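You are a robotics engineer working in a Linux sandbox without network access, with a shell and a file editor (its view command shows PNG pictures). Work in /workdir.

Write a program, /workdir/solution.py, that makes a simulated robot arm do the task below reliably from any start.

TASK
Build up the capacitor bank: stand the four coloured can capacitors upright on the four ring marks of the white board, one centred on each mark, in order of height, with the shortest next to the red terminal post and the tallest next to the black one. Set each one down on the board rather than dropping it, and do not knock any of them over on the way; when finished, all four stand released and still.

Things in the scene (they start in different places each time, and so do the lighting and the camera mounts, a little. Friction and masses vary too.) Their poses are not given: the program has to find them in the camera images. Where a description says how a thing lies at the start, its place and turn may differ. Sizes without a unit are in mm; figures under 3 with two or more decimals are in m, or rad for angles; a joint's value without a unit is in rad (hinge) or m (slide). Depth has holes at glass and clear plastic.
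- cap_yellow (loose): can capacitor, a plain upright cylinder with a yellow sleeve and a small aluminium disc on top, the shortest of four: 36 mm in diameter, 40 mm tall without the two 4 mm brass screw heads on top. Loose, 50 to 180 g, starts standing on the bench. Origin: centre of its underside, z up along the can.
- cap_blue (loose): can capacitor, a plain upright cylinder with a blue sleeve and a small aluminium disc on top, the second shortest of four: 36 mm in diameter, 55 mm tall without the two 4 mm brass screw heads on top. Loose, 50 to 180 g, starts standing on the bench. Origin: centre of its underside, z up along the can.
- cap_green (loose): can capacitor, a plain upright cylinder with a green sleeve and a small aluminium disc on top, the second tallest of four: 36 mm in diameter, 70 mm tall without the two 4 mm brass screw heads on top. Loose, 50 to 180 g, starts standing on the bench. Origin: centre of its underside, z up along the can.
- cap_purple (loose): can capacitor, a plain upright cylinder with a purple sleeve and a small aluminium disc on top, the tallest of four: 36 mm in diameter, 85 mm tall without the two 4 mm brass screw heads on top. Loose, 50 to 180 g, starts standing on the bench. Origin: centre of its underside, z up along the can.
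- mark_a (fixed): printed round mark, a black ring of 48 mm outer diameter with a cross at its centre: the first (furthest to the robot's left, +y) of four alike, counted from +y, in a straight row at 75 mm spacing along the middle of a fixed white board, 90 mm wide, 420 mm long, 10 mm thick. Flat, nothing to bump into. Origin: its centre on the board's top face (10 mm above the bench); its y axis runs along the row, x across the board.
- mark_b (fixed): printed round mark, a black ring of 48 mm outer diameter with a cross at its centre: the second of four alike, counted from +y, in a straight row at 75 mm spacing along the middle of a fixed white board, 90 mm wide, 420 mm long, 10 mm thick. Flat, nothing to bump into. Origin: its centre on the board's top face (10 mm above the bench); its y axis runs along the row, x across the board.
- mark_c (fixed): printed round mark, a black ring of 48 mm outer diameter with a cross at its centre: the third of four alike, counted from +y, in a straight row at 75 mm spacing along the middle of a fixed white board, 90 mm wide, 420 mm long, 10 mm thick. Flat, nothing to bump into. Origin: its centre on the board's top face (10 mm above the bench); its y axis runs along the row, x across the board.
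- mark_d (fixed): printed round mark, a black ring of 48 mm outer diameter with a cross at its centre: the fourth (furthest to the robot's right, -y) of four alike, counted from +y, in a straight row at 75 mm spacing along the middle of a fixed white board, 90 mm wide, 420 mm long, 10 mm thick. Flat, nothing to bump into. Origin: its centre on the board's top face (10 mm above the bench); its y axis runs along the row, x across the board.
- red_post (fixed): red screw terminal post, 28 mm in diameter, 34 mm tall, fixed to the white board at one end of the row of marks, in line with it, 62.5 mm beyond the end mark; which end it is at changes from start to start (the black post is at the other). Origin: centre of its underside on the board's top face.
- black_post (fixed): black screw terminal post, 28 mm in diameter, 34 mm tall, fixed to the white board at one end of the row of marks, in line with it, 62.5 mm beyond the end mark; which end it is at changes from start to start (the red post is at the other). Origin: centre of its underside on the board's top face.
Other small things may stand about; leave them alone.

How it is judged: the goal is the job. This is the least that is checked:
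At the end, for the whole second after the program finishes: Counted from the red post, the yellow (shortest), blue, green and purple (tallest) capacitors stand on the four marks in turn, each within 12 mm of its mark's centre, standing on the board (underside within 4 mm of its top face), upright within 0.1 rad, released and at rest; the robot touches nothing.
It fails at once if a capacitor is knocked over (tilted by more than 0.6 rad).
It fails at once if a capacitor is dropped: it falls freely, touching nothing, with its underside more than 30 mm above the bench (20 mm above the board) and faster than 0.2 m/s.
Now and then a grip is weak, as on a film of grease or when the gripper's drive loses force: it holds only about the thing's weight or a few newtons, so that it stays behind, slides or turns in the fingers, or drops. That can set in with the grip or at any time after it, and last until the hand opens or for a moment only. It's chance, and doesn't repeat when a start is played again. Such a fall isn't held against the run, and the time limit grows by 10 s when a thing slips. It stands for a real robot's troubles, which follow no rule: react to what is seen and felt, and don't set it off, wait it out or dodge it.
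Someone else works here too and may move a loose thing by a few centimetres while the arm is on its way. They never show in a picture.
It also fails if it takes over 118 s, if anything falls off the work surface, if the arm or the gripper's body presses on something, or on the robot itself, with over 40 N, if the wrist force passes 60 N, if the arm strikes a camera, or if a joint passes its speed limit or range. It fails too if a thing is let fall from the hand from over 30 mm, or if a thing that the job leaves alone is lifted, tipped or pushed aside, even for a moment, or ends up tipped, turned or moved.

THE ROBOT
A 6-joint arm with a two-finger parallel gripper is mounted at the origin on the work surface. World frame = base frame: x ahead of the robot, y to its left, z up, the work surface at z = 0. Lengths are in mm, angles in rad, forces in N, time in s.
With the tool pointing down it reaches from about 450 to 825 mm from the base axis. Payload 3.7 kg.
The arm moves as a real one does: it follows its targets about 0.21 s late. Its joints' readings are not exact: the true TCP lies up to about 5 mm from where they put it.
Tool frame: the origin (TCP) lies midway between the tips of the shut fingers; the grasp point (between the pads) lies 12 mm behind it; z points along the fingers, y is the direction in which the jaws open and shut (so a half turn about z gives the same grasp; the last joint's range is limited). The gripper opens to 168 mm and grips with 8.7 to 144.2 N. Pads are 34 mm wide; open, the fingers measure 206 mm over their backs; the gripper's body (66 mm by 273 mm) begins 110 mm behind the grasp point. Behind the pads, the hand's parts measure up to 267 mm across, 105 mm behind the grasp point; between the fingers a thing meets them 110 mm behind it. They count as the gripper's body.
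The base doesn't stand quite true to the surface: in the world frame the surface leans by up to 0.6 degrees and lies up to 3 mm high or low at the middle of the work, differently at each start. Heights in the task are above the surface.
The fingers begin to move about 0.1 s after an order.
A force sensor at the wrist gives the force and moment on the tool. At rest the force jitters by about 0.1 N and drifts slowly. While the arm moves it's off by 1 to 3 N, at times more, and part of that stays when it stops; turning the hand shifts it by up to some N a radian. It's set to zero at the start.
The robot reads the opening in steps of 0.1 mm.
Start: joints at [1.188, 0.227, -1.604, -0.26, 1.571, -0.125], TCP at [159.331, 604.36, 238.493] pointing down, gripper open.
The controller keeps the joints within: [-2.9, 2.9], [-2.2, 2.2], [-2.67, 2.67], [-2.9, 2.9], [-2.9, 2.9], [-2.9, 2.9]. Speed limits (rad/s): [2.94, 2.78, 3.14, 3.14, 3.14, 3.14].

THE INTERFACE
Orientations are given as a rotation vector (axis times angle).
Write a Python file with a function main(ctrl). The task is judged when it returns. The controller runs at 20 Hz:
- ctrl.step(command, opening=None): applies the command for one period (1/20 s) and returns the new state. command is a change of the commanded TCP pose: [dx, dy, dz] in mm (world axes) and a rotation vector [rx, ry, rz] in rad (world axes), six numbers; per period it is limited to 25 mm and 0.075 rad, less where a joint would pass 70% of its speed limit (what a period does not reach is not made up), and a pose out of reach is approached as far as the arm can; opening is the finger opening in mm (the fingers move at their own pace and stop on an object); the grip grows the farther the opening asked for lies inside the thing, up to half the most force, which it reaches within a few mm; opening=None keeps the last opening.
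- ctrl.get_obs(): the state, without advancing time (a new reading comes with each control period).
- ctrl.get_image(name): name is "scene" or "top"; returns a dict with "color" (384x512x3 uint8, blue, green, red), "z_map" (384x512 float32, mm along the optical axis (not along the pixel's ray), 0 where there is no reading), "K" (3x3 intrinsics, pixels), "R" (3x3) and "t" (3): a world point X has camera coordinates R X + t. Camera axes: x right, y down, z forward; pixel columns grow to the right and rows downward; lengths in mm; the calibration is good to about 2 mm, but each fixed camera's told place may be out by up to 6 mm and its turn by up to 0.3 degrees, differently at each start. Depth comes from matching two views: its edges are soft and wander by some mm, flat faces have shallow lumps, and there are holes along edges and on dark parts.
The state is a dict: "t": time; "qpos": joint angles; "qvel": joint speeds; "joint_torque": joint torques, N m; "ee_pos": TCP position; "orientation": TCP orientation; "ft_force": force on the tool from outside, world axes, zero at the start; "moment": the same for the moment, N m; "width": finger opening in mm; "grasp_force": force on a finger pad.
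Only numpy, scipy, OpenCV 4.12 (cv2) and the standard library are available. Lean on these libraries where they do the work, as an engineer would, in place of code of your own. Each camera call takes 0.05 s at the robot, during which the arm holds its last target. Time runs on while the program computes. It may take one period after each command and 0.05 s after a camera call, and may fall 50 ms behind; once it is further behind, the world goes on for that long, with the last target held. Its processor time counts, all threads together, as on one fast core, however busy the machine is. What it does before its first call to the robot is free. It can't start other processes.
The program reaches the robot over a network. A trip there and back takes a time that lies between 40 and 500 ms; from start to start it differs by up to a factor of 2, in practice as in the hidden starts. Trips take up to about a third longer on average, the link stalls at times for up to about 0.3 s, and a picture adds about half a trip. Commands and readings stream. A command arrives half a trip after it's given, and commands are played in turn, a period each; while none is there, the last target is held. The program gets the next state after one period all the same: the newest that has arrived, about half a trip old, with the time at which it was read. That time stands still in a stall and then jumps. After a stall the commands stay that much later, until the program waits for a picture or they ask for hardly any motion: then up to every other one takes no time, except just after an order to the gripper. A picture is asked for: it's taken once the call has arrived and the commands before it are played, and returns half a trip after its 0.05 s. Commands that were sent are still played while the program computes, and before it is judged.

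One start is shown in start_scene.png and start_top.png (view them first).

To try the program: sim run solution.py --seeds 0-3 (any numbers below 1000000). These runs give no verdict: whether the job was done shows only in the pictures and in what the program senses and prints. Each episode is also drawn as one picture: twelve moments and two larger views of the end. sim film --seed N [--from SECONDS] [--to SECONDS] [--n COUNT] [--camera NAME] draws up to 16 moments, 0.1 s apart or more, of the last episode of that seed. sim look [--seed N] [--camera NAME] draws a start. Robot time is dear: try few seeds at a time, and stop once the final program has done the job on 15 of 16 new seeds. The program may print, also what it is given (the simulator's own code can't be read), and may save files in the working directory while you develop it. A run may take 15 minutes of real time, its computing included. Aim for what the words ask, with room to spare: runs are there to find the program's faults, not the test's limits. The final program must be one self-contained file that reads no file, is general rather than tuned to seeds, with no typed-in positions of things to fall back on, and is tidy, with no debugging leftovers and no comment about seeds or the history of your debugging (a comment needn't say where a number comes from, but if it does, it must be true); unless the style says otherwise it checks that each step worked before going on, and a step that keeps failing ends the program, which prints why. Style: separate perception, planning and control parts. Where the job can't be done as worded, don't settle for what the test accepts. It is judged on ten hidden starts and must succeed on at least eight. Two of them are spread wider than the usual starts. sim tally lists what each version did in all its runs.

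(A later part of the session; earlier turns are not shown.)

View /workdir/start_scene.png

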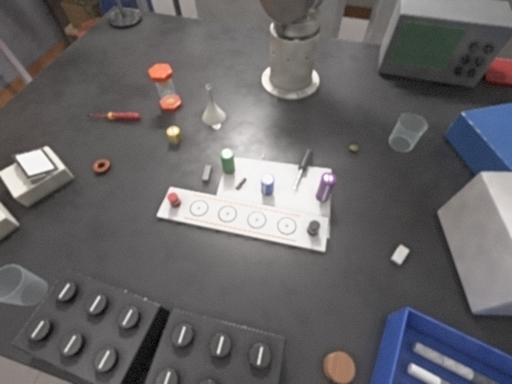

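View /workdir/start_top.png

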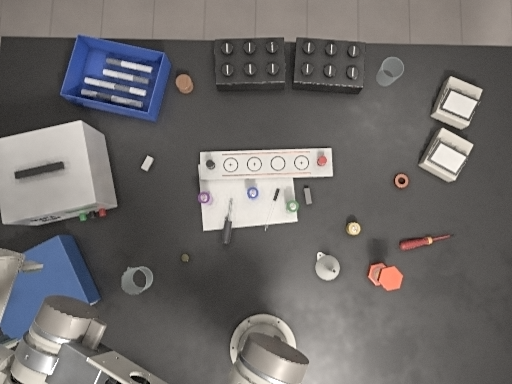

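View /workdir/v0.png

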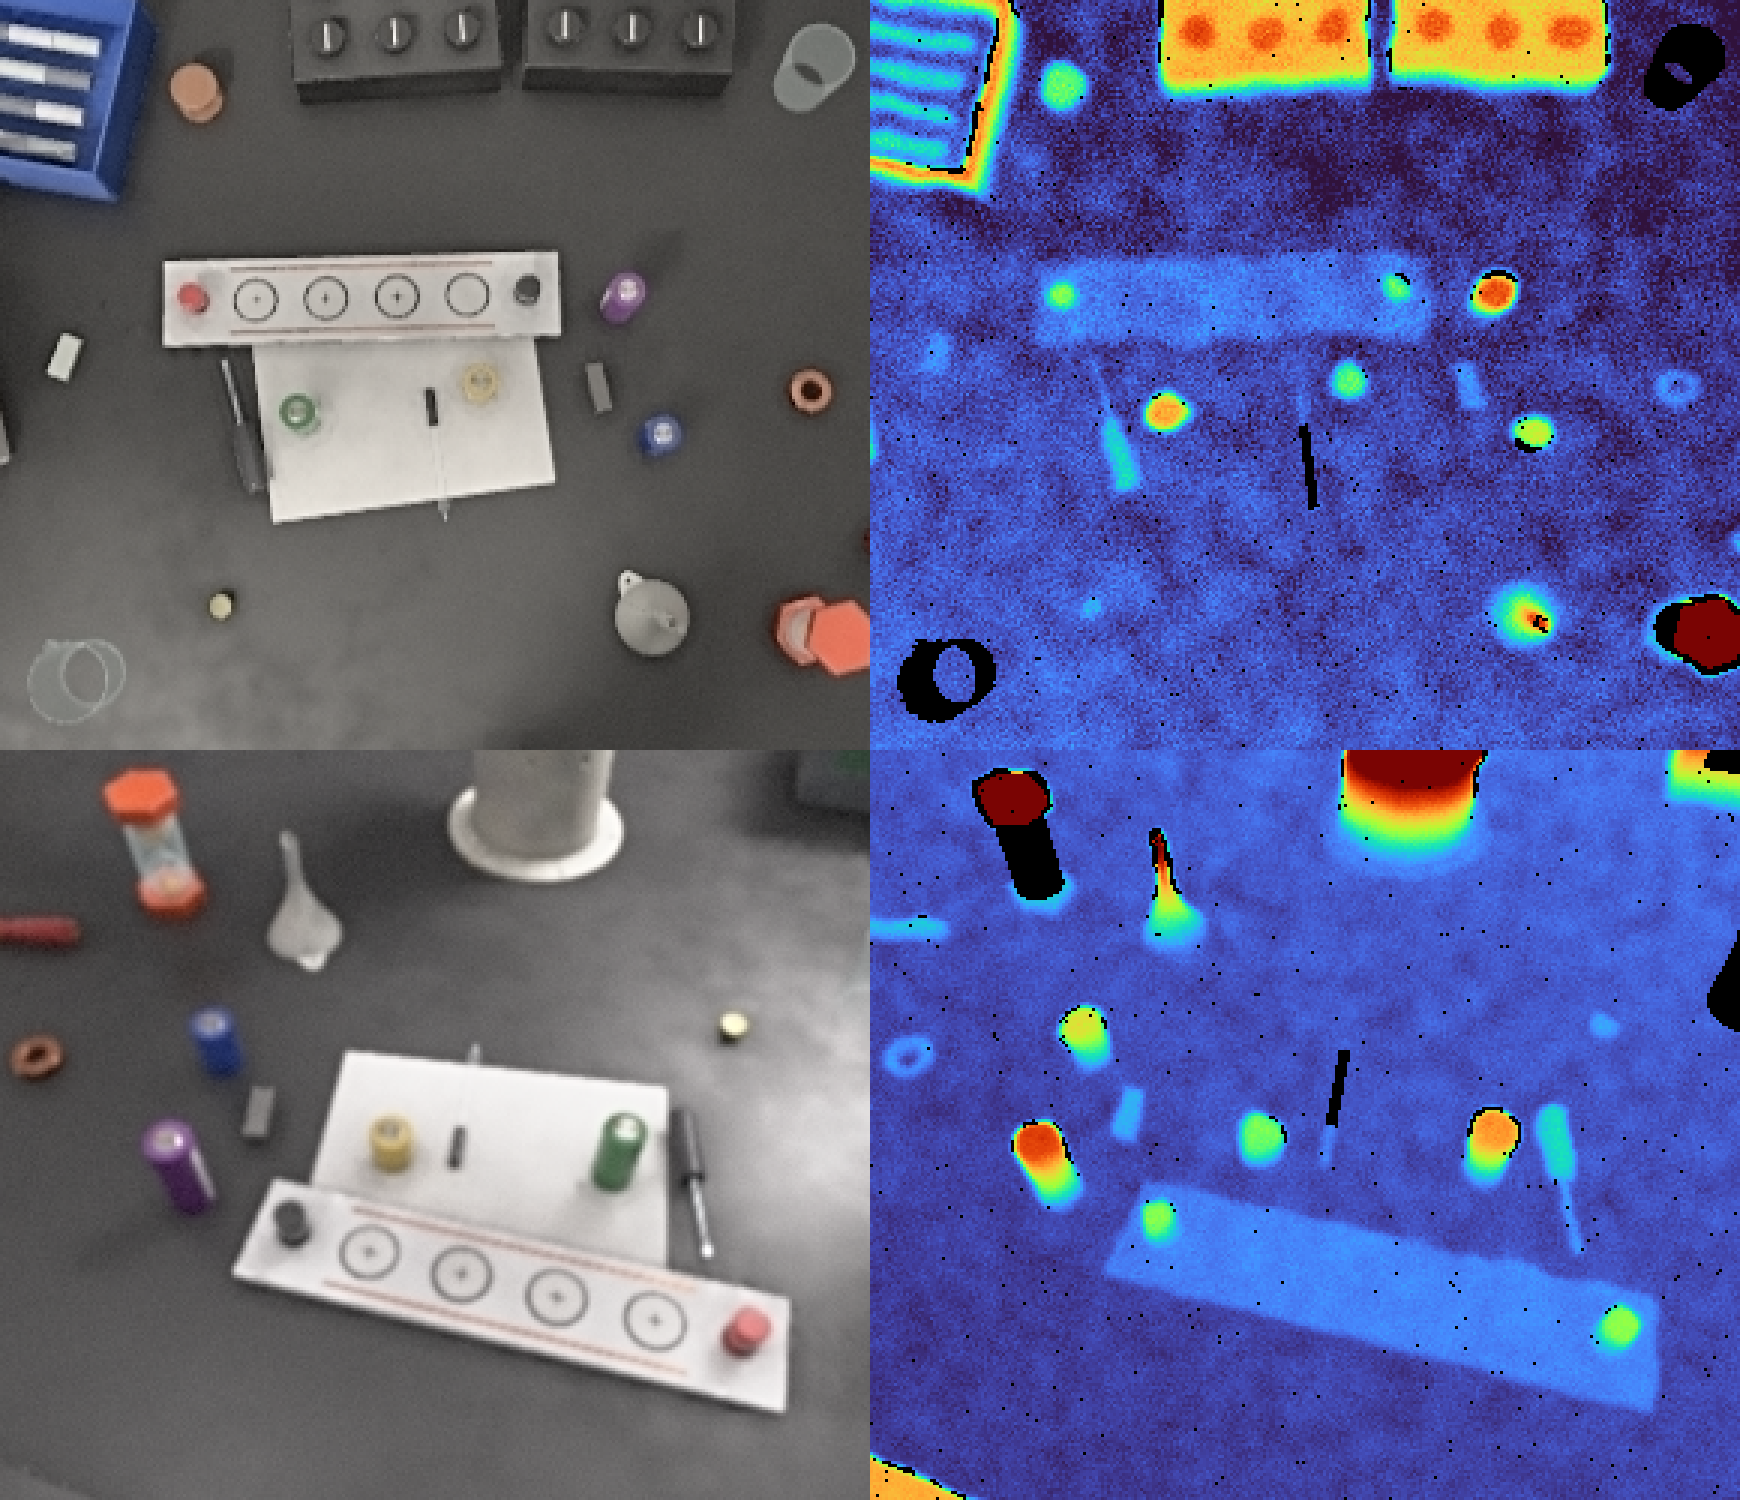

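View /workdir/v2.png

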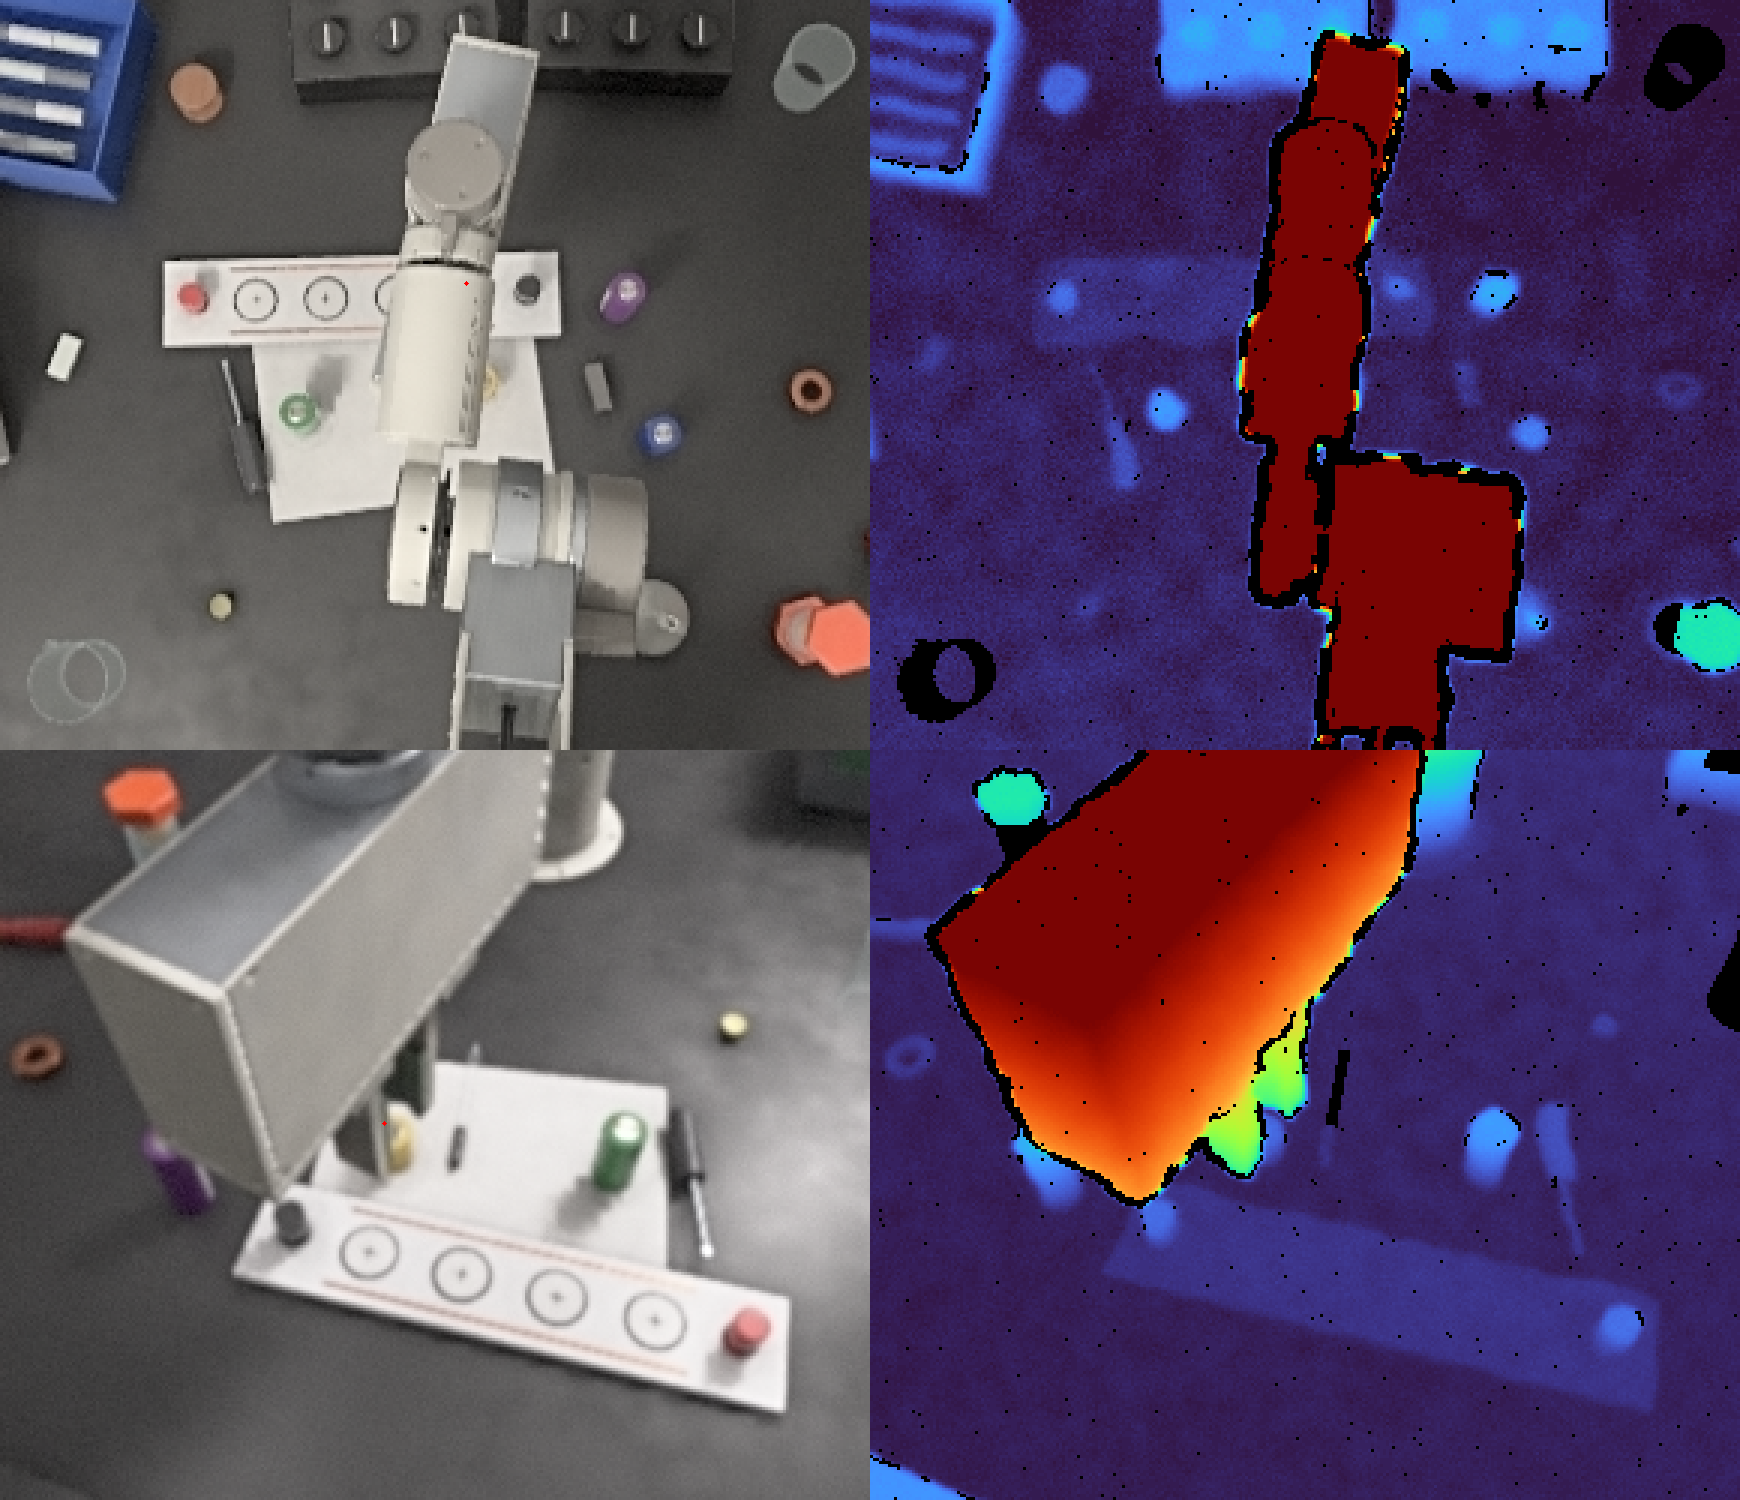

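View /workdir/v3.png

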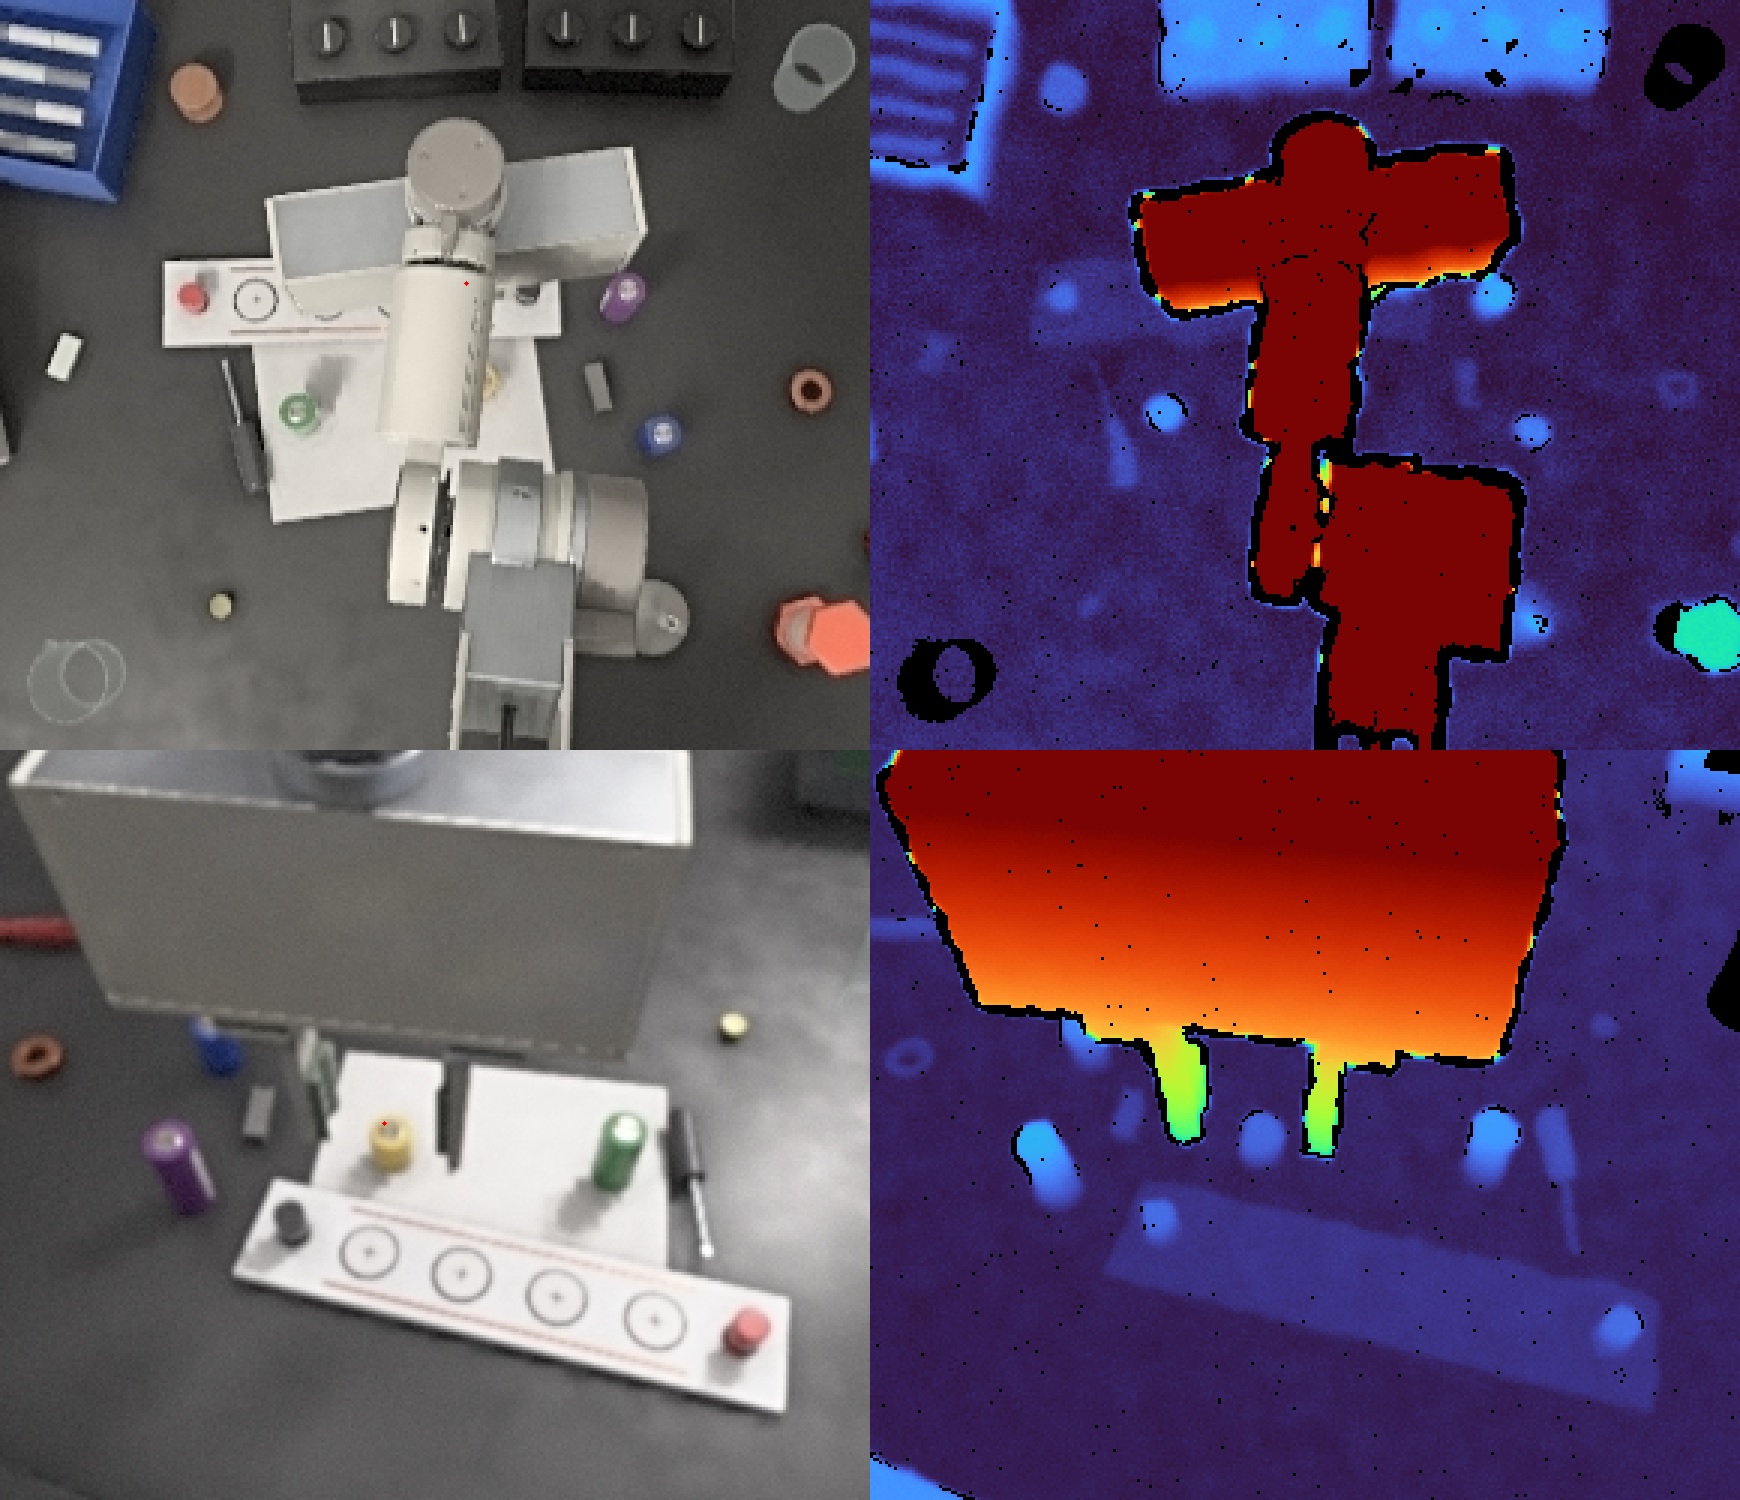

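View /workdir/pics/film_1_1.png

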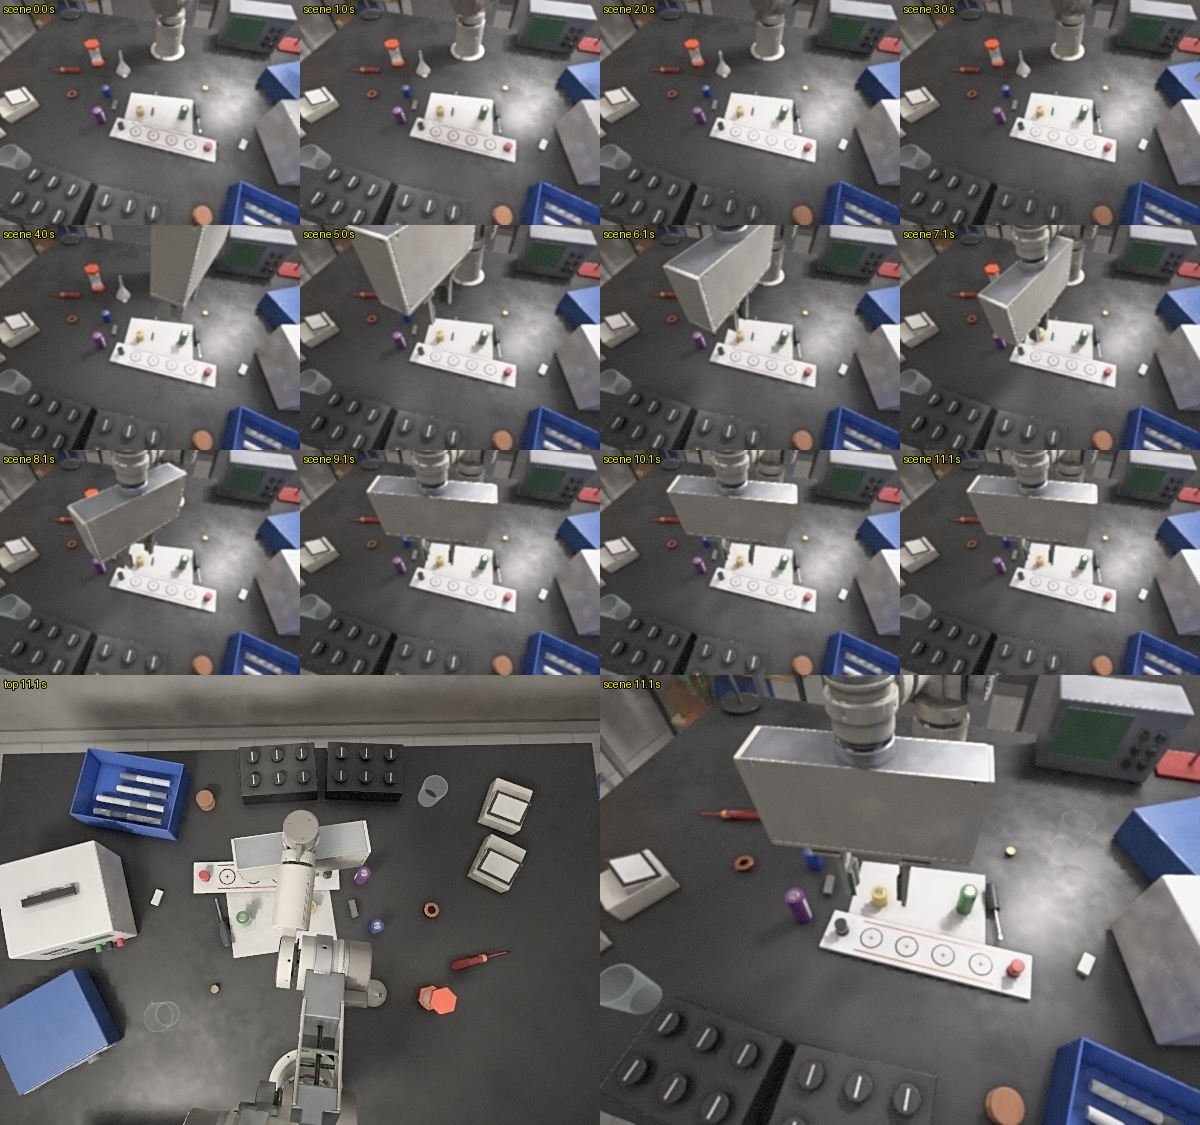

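```bash
cd /workdir; cat > cap.py <<'E'
import pickle,time
def main(ctrl):
    D={n:ctrl.get_image(n) for n in ('top','scene')}
    print(ctrl.get_obs()['t'])
    f=f'data/start_{int(time.time()*1000)}.pkl'; print(f)
    pickle.dump(D,open(f,'wb'))
E
time sim run cap.py --seeds 0-15 | grep -v -e peaks -e printed -e drawn | paste - - -
cat > v2.py <<'E'
exec(open('v.py').read().split('rows=[]')[0])
from scipy.spatial.transform import Rotation as Ro
out=[]
for tag,n,im,s in D['im']:
    if n!='scene' or tag[0]=='s':continue
    W=cloud(im); m=(im['z_map']>0)&(W[...,2]>120); P=(W[m]-s['ee_pos'])@Ro.from_rotvec(s['orientation']).as_matrix(); C=im['color'][m]
    row=[]
    for a,b,sel in((1,2,P[:,2]>-330),(0,2,P[:,2]>-330),(1,0,(P[:,2]>-250)&(P[:,2]<-130)),(1,0,P[:,2]>-100)):
        I=np.full((700,640,3),255,np.uint8)
        oy=660 if b==2 else 350
        for g in range(-340,340,20):
            cv2.line(I,(320+2*g,0),(320+2*g,700),(0,0,255) if g==0 else (220,220,220)); cv2.line(I,(0,oy+2*g),(640,oy+2*g),(0,0,255) if g==0 else (220,220,220))
        for p,c in zip(P[sel],C[sel]): cv2.circle(I,(int(320+2*p[a]),int(oy+2*p[b])),1,(c//2).tolist(),-1)
        row.append(I)
    out.append(np.hstack(row))
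cv2.imwrite('h.png',np.vstack(out[1:]))
c=[cv2.resize(im['color'][140:230,180:290],None,fx=8,fy=8,interpolation=cv2.INTER_CUBIC) for tag,n,im,s in D['im'] if n=='scene' and tag in 'bc']
cv2.imwrite('h2.png',np.hstack(c))
E
python3 v2.py
```

View /workdir/h.png

View /workdir/h2.png

```text
seed 0: ran (1.54 s)	    0.2167	    data/start_1799216546883.pkl
seed 1: ran (1.53 s)	    0.2	    data/start_1799216545455.pkl
seed 2: ran (1.65 s)	    0.3333	    data/start_1799216546032.pkl
seed 3: ran (1.57 s)	    0.2333	    data/start_1799216546197.pkl
seed 4: ran (1.57 s)	    0.2333	    data/start_1799216547757.pkl
seed 5: ran (1.7 s)	    0.3833	    data/start_1799216548762.pkl
seed 6: ran (1.58 s)	    0.2667	    data/start_1799216548671.pkl
seed 7: ran (1.54 s)	    0.225	    data/start_1799216549372.pkl
seed 8: ran (1.54 s)	    0.2167	    data/start_1799216550286.pkl
seed 9: ran (1.53 s)	    0.2167	    data/start_1799216551911.pkl
seed 10: ran (1.58 s)	    0.2583	    data/start_1799216551843.pkl
seed 11: ran (1.57 s)	    0.25	    data/start_1799216552566.pkl
seed 12: ran (1.55 s)	    0.225	    data/start_1799216553499.pkl
seed 13: ran (1.58 s)	    0.25	    data/start_1799216554825.pkl
seed 14: ran (1.56 s)	    0.2333	    data/start_1799216554851.pkl
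seed 15: ran (1.57 s)	    0.2417	    data/start_1799216555495.pkl
16 run		

real	0m11.934s
user	0m0.016s
sys	0m0.022s
```

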